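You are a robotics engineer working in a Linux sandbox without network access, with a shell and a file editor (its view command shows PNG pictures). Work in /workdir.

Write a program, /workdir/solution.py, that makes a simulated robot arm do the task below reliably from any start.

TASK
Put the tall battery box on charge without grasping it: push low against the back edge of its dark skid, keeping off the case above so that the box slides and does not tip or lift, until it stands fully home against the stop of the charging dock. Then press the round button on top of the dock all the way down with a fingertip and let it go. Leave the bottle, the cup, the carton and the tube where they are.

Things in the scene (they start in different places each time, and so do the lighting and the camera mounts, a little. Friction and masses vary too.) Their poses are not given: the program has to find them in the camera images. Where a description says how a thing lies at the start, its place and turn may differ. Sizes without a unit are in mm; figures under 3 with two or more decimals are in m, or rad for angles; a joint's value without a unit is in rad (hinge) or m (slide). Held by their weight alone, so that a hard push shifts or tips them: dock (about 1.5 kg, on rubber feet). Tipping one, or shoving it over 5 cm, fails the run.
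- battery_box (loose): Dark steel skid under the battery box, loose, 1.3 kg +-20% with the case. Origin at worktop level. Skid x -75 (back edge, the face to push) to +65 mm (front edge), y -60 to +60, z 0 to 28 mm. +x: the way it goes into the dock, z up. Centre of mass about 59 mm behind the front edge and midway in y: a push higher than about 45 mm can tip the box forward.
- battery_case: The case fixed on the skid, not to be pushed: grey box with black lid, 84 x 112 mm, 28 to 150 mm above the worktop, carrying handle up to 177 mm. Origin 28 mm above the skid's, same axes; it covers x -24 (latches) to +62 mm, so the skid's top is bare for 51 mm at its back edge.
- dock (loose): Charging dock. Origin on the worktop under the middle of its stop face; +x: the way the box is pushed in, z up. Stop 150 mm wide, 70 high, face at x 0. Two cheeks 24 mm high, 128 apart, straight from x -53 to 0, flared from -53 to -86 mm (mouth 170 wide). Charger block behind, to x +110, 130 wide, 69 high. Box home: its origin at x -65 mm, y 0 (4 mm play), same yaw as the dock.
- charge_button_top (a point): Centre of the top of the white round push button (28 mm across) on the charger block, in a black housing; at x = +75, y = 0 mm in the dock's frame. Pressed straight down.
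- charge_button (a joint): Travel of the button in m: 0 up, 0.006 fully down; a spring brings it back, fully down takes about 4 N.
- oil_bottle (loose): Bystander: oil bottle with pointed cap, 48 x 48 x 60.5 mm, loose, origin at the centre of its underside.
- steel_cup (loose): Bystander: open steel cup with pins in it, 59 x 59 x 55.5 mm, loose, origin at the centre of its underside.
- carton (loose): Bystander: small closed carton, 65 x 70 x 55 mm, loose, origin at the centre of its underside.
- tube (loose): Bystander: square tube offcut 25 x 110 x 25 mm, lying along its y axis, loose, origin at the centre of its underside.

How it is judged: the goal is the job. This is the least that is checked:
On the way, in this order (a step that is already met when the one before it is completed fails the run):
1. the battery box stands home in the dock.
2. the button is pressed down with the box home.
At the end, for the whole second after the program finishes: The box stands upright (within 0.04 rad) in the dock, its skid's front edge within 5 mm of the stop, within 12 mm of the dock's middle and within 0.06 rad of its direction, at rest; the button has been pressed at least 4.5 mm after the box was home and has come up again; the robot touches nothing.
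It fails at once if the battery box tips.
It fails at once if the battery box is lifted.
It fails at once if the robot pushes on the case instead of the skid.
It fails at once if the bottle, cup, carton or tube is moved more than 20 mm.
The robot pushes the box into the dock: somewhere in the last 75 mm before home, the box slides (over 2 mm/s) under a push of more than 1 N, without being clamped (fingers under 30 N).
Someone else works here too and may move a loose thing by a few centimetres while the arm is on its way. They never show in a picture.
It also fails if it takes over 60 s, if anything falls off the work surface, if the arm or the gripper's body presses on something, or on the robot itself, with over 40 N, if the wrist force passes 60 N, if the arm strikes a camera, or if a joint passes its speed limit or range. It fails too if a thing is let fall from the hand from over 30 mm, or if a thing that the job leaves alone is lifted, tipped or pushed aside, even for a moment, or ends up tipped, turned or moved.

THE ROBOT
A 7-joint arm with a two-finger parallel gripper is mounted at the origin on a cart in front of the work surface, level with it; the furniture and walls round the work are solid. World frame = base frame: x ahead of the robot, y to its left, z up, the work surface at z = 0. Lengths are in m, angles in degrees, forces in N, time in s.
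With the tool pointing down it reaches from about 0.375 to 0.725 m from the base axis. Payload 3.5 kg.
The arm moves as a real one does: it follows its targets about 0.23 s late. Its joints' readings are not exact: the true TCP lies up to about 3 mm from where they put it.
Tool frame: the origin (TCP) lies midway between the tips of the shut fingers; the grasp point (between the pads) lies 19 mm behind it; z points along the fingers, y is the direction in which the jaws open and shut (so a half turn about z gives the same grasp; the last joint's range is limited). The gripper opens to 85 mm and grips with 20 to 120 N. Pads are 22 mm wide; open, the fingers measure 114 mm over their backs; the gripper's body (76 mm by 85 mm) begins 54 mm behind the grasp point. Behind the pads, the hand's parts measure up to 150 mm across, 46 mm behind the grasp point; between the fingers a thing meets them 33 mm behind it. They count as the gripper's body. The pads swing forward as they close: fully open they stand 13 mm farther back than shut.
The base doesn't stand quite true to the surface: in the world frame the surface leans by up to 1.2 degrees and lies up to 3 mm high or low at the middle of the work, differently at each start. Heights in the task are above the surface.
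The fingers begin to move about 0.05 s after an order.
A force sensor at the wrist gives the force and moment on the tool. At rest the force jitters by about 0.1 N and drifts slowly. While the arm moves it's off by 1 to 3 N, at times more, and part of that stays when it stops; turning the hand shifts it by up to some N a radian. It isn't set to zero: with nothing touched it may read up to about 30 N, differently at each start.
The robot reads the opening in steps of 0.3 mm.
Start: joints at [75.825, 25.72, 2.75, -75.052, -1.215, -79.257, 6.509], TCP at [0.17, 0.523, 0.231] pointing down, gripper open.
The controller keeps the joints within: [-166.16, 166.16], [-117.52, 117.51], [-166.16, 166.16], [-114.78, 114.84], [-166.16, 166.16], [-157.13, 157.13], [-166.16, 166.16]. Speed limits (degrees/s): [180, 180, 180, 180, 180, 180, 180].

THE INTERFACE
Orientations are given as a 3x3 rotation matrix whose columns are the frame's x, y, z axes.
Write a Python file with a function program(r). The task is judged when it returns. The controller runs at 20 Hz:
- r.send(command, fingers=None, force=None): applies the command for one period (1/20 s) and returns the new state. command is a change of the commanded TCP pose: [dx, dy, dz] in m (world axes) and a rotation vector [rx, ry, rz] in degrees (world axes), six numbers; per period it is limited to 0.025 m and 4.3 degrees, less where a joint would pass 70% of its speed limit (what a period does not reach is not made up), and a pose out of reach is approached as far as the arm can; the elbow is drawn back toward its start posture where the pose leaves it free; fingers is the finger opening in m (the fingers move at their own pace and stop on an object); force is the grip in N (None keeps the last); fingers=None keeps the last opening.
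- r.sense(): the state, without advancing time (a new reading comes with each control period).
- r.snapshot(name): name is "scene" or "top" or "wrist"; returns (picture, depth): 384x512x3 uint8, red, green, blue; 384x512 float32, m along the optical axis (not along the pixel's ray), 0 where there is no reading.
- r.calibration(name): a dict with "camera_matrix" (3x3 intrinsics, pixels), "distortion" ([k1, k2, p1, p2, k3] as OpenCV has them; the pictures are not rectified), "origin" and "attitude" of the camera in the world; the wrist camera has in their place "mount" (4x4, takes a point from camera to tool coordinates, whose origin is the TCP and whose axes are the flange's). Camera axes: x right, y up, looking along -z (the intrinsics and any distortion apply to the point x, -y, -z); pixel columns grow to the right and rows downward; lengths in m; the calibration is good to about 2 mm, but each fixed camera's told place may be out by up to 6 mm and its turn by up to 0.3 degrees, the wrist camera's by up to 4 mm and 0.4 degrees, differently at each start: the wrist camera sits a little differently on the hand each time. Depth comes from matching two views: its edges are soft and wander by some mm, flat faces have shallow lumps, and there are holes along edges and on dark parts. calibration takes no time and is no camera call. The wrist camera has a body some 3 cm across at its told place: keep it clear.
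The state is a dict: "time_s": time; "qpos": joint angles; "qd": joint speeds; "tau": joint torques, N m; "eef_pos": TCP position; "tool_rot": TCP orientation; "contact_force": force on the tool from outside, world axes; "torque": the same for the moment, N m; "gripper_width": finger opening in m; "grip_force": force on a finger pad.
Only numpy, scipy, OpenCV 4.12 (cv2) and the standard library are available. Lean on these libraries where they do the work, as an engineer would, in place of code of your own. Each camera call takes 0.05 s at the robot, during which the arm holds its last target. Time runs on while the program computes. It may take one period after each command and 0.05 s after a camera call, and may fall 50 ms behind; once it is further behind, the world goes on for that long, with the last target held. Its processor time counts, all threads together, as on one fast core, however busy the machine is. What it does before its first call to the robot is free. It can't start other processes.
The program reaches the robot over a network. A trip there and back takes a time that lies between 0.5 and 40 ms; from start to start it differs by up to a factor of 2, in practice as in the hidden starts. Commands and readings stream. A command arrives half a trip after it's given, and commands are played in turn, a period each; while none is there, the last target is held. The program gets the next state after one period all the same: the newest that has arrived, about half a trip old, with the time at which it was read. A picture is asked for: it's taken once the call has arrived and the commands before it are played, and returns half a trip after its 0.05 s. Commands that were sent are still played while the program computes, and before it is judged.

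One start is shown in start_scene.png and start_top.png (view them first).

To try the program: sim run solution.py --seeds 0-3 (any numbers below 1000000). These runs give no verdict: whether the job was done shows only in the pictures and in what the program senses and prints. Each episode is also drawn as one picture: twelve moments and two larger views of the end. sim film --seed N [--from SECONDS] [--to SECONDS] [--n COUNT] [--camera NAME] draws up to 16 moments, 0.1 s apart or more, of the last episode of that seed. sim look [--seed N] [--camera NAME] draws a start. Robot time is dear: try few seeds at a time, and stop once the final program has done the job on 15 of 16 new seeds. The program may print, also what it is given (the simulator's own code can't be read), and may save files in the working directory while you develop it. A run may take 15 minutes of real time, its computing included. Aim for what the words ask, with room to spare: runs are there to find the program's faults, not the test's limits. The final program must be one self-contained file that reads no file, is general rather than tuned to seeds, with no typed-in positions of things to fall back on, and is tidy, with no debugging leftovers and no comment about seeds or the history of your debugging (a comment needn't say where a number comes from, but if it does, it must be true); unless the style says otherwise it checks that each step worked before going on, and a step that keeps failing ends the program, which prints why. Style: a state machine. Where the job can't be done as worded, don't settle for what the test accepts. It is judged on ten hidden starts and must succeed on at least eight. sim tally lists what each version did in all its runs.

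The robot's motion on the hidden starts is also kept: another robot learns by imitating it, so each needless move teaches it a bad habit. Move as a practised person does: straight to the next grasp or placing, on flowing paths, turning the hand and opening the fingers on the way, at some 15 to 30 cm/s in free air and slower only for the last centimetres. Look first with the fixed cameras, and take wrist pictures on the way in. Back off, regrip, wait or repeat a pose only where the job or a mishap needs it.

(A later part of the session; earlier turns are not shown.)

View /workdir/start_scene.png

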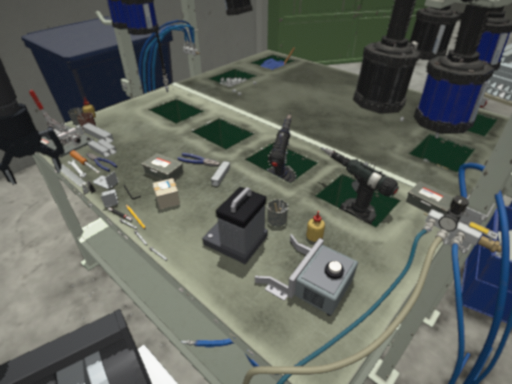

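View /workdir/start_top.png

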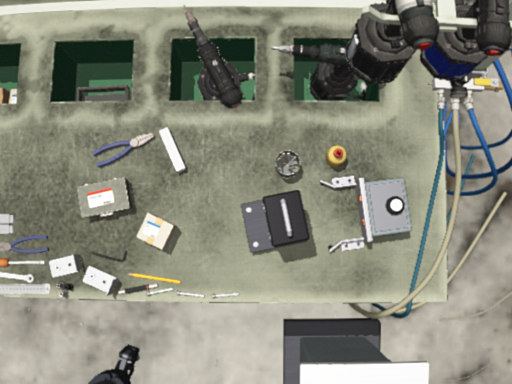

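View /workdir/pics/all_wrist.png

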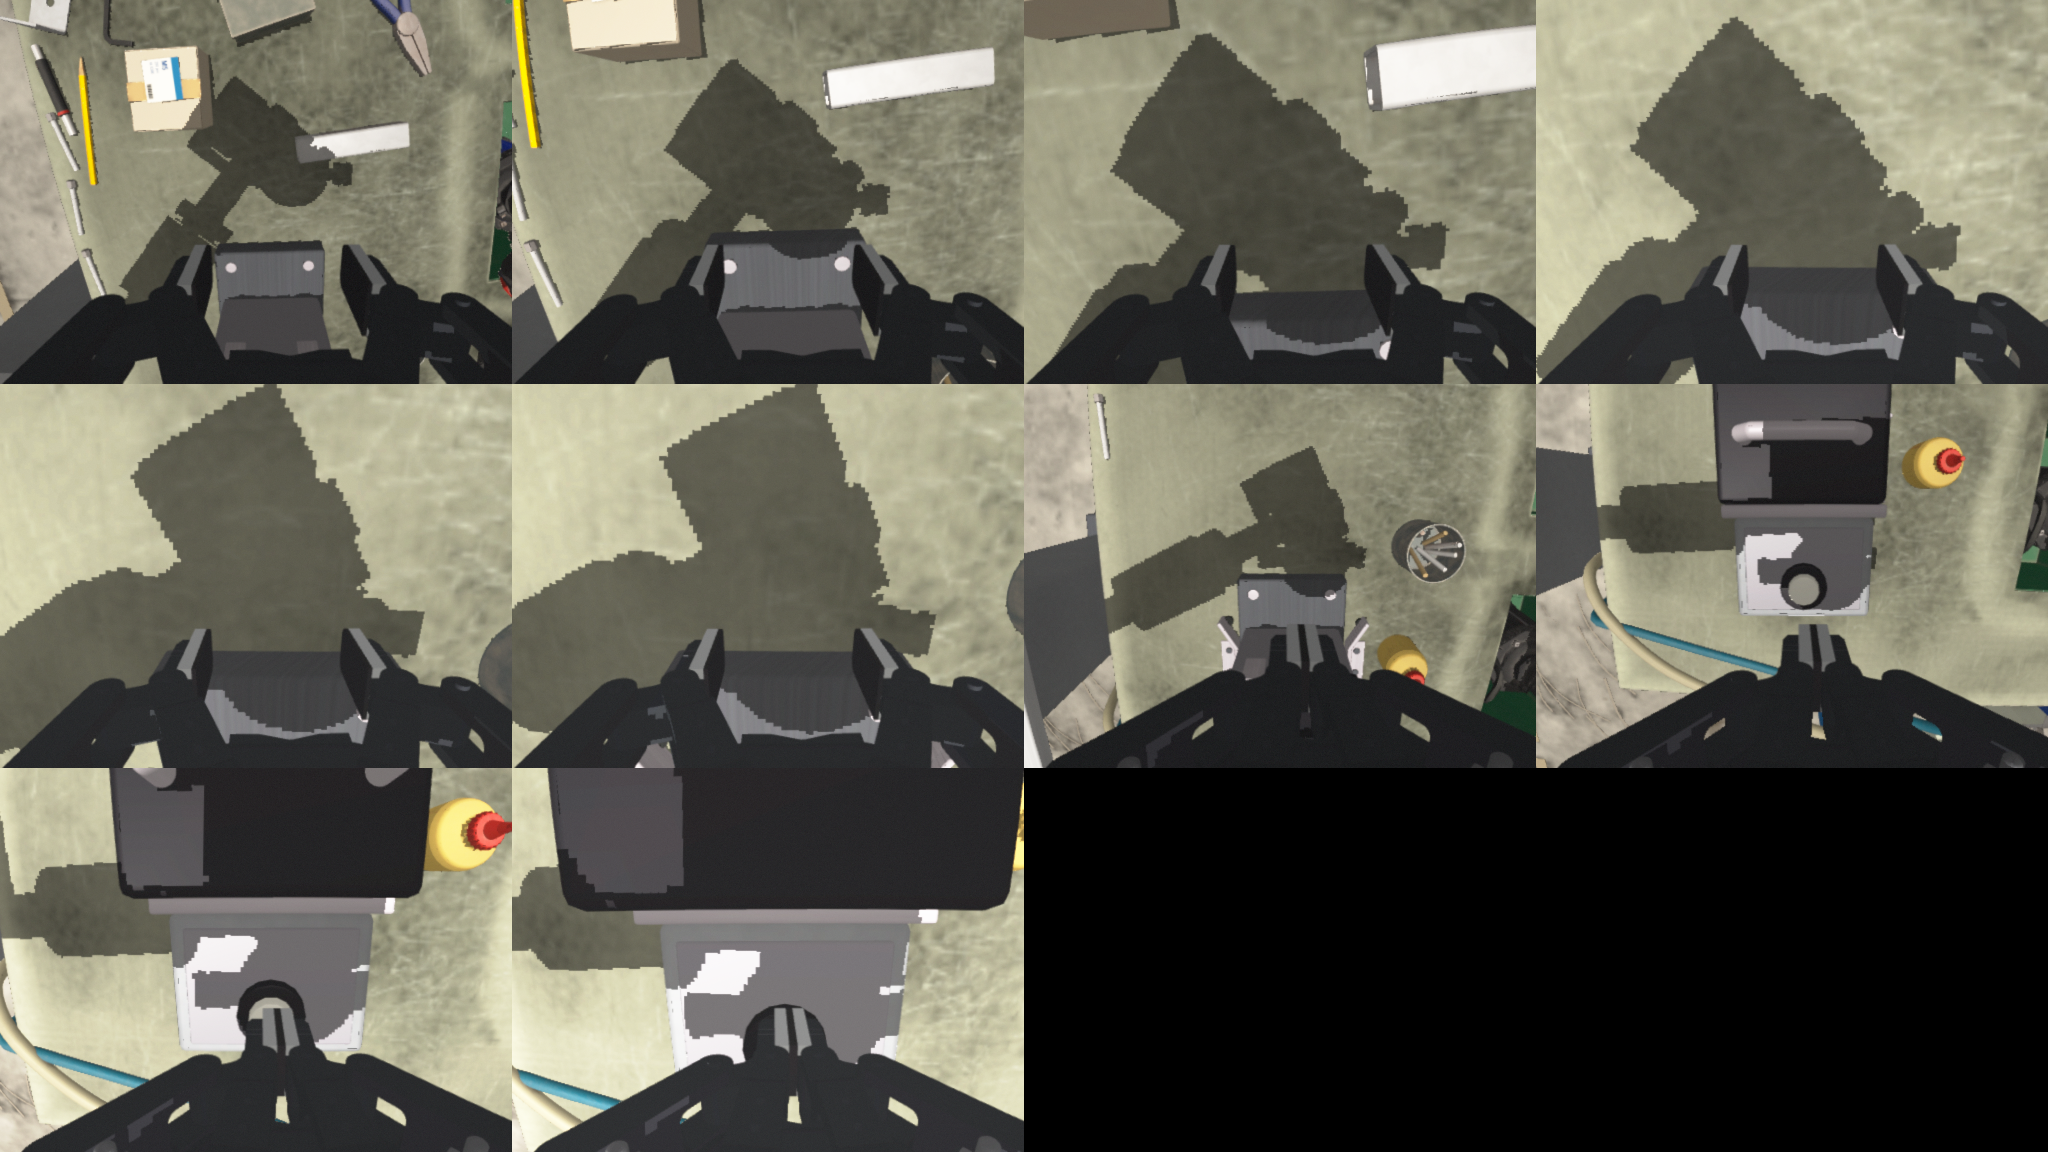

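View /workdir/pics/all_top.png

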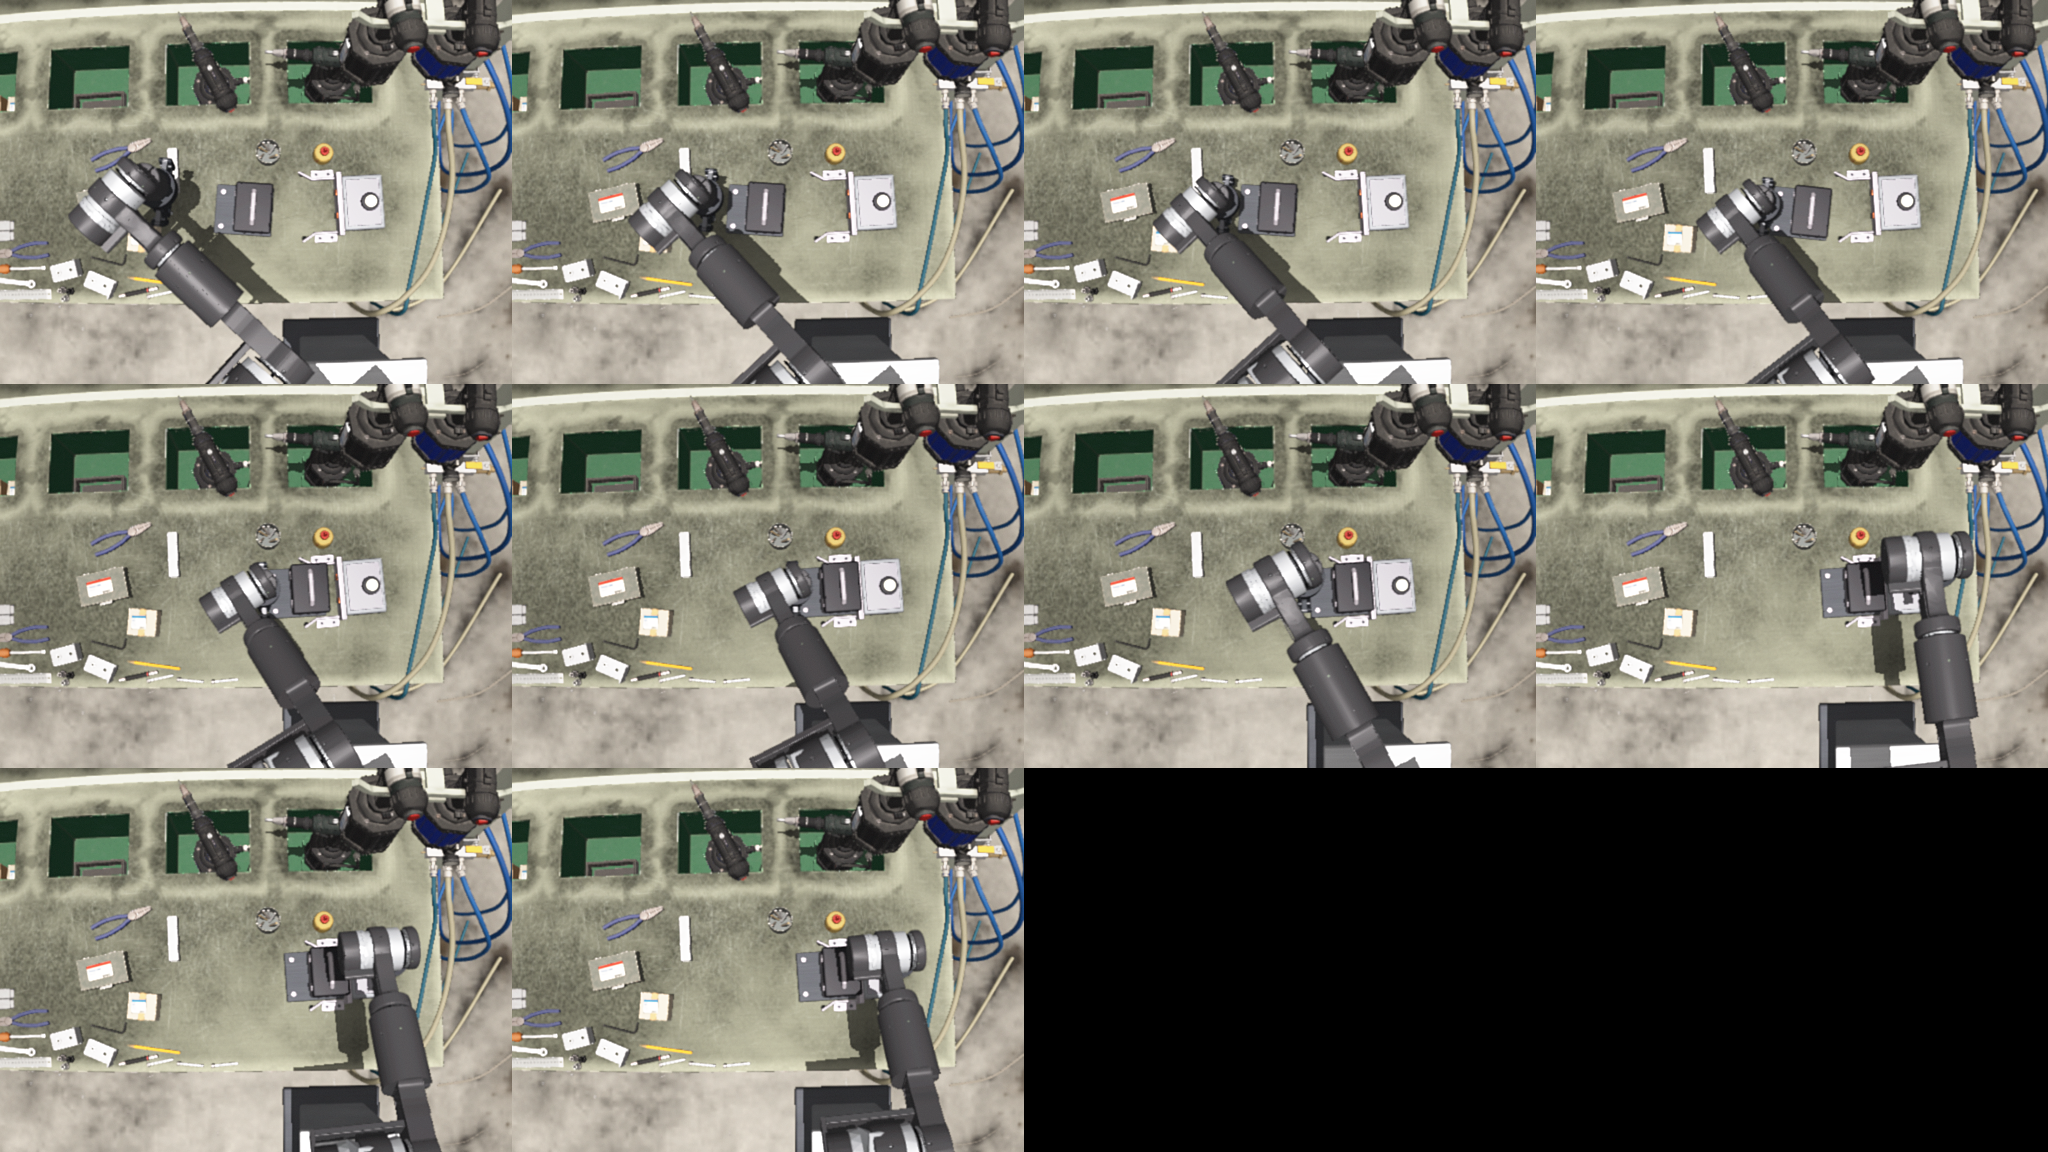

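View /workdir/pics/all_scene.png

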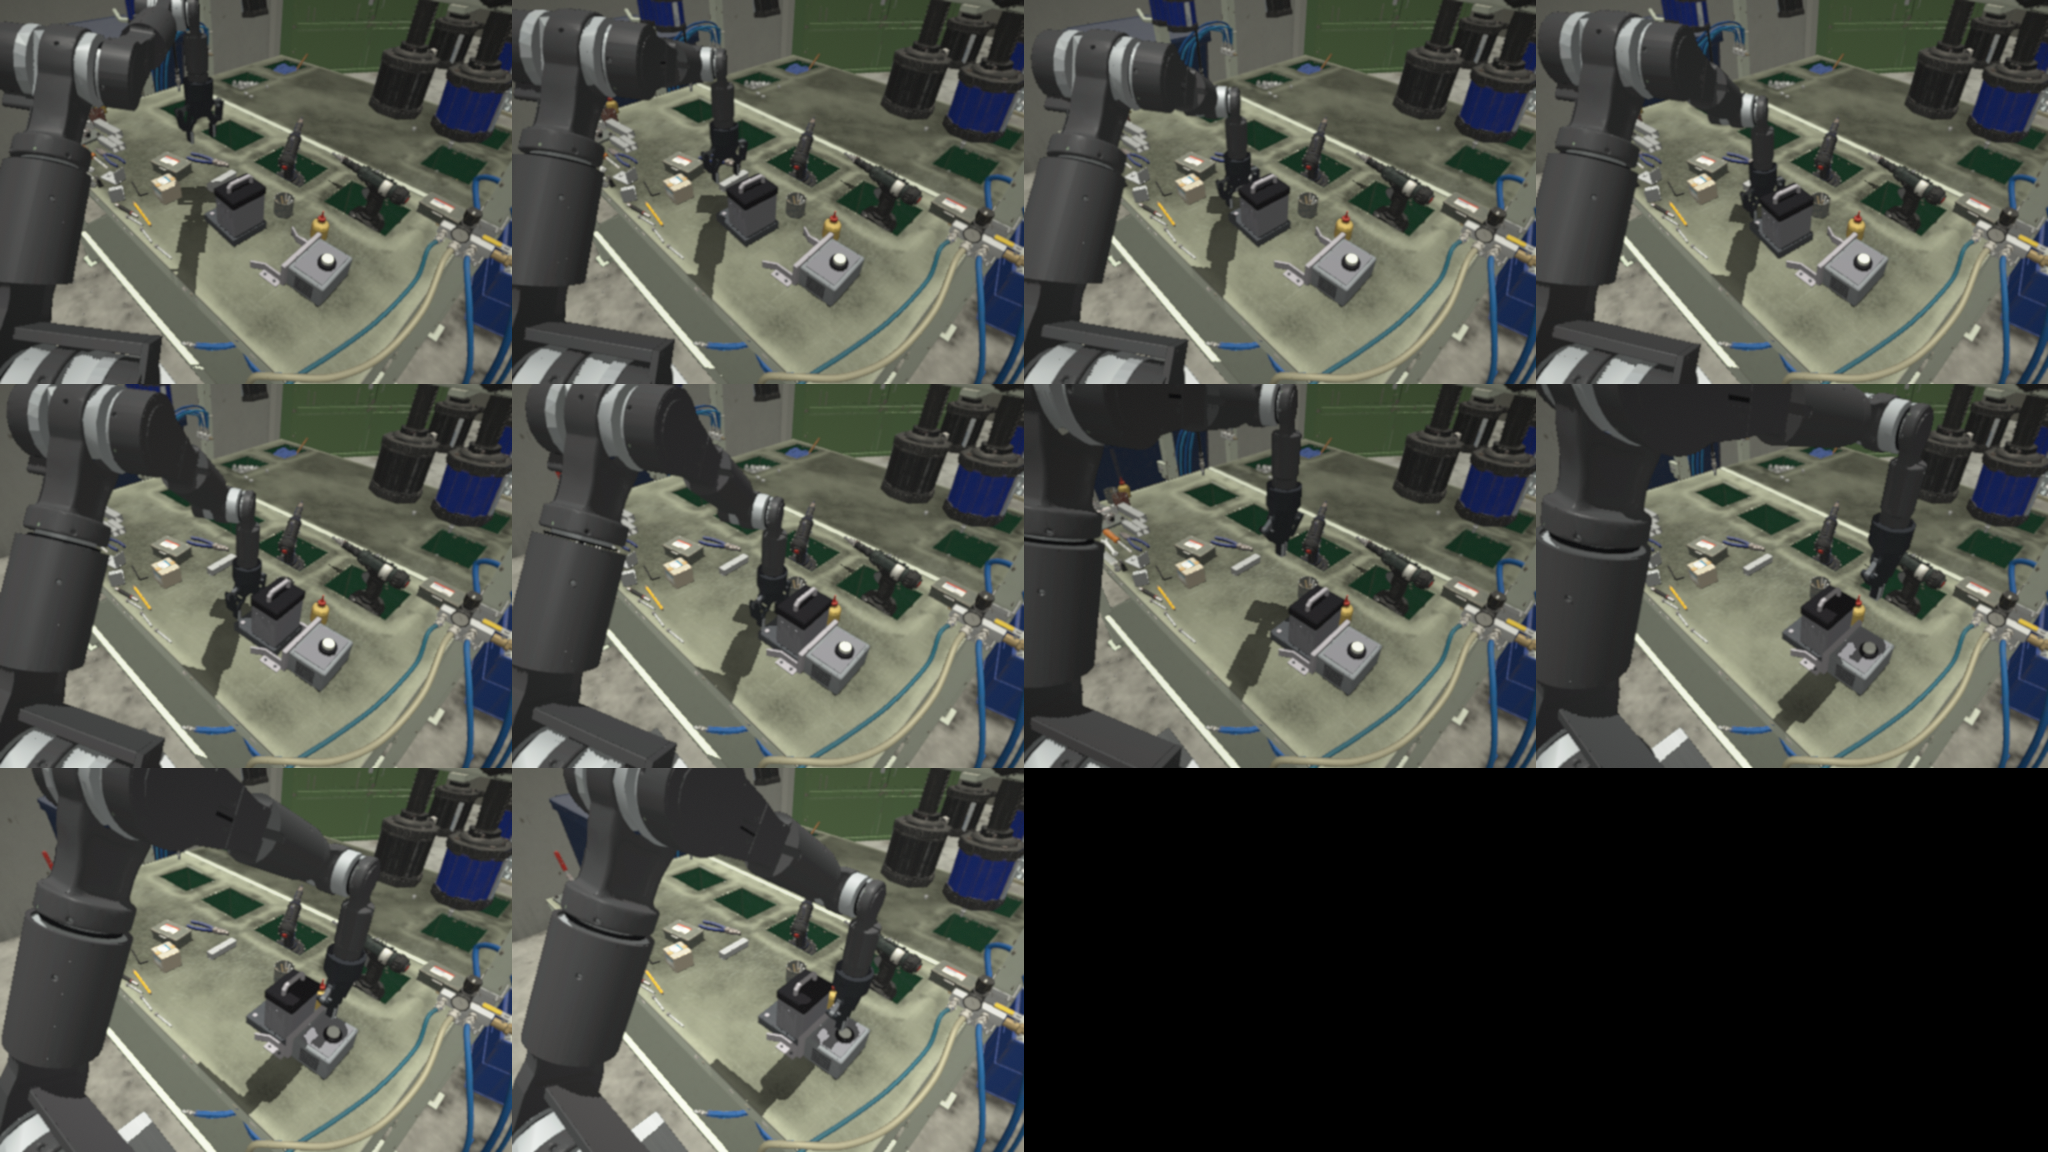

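```bash
cd /workdir; cat > v.py <<'E'
from u import *
from p0 import *
d=pickle.load(open('data/p5262.pkl','rb')); c=d['cal']['wrist']
def get(tag):
    p=[p for p in d['pics'] if p[0]==tag and p[1]=='wrist'][0]; s=p[3]; M=c['mount']
    return p[2],s['tool_rot']@M[:3,:3],s['eef_pos']+s['tool_rot']@M[:3,3],s
def ortho(img,R,o,c,pose,z,k,cx,half=.1,res=.0004):
    g=np.arange(-half,half,res); X,Y=np.meshgrid(g+cx,-g)
    xy=np.stack([X,Y],-1)@rot2(pose[2]).T+pose[:2]; P=np.dstack([xy,xy@k[:2]+k[2]+z])
    q=((P-o)@R)*[1,-1,-1]; uv=cv2.projectPoints(q.reshape(-1,3),np.zeros(3),np.zeros(3),c['camera_matrix'],c['distortion'])[0].reshape(*X.shape,2).astype(np.float32)
    im=cv2.remap(img,uv,None,cv2.INTER_CUBIC)[...,::-1].copy()
    im=(255*(im/255.)**.6).astype(np.uint8)
    for t in np.arange(-.2,.2,.02):
        u=int(round((t-cx+half)/res)); cv2.line(im,(u,0),(u,8),(0,0,255)); cv2.putText(im,str(round(t*1e3)),(u-10,20),0,.35,(0,0,255))
        v=int(round((half-t)/res)); cv2.line(im,(0,v),(8,v),(0,0,255)); cv2.putText(im,str(round(t*1e3)),(10,v+3),0,.35,(0,0,255))
    return im
out=[];hm=[]
for tag,pose,z,cx in(('b',d['b'],.028,-.02),('g',None,.028,-.1),('h',d['d'],.07,.05),('h',d['d'],.15,-.03),('h',d['d'],.083,.05),('h',d['d'],.172,-.03)):
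    (img,dep),R,o,s=get(tag); P=cloud(dep,c,R,o); k=plane(P); print(tag,k.round(4))
    out.append(ortho(img,R,o,c,d['d'] if pose is None else pose,z,k,cx))
    h=P[...,2]-P[...,:2]@k[:2]-k[2]
    if tag=='h' and z==.07:
        for u,v in((267,204),(267,184),(250,204),(267,160),(267,127),(267,90),(267,47),(267,20)): print(u,v,np.median(h[v-1:v+2,u-1:u+2]).round(4))
    if tag=='b':
        for u,v in((267,280),(330,263),(267,200)): print(u,v,np.median(h[v-1:v+2,u-1:u+2]).round(4))
cv2.imwrite('pics/a.png',np.vstack([np.hstack(out[:3]),np.hstack(out[3:])]))
print(d['k'],d['b'],d['d'])
hm=[]
for tag in 'bchi':
    (img,dep),R,o,s=get(tag);P=cloud(dep,c,R,o)
    im=cv2.applyColorMap(np.clip((P[...,2]+.02)/.22*255,0,255).astype(np.uint8),cv2.COLORMAP_TURBO); im[dep==0]=0; hm.append(im)
    print(tag,plane(P).round(4),s['eef_pos'],s['tool_rot'][:,2])
cv2.imwrite('pics/b.png',np.vstack([np.hstack(hm[:2]),np.hstack(hm[2:])]))
E
python v.py
```

View /workdir/pics/a.png

View /workdir/pics/b.png

```text
b [ 0.0233  0.0034 -0.0155]
267 280 0.0276
330 263 0.0299
267 200 0.0006
g [ 0.0228  0.0018 -0.015 ]
h [ 0.021  -0.0003 -0.015 ]
267 204 0.091
267 184 0.081
250 204 0.0827
267 160 0.0696
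267 127 0.0709
267 90 0.15
267 47 0.177
267 20 0.1501
h [ 0.021  -0.0003 -0.015 ]
h [ 0.021  -0.0003 -0.015 ]
h [ 0.021  -0.0003 -0.015 ]
[ 0.01585099  0.00270515 -0.01027379] [ 0.52623293  0.2824171  -1.68430212] [ 0.53725432  0.06421194 -1.51754513]
b [ 0.0233  0.0034 -0.0155] [0.53935868 0.38655872 0.10113605] [ 0.0046817   0.00241316 -0.99998613]
c [ 0.0238  0.0031 -0.0156] [0.53942384 0.38639025 0.01125551] [ 0.00503179  0.00230772 -0.99998468]
h [ 0.021  -0.0003 -0.015 ] [ 0.54228497 -0.01058597  0.2200661 ] [ 0.00448424  0.00400062 -0.99998194]
i [ 0.0209 -0.0001 -0.015 ] [ 0.54237874 -0.01111428  0.12027375] [ 0.0044919   0.00302953 -0.99998532]
```

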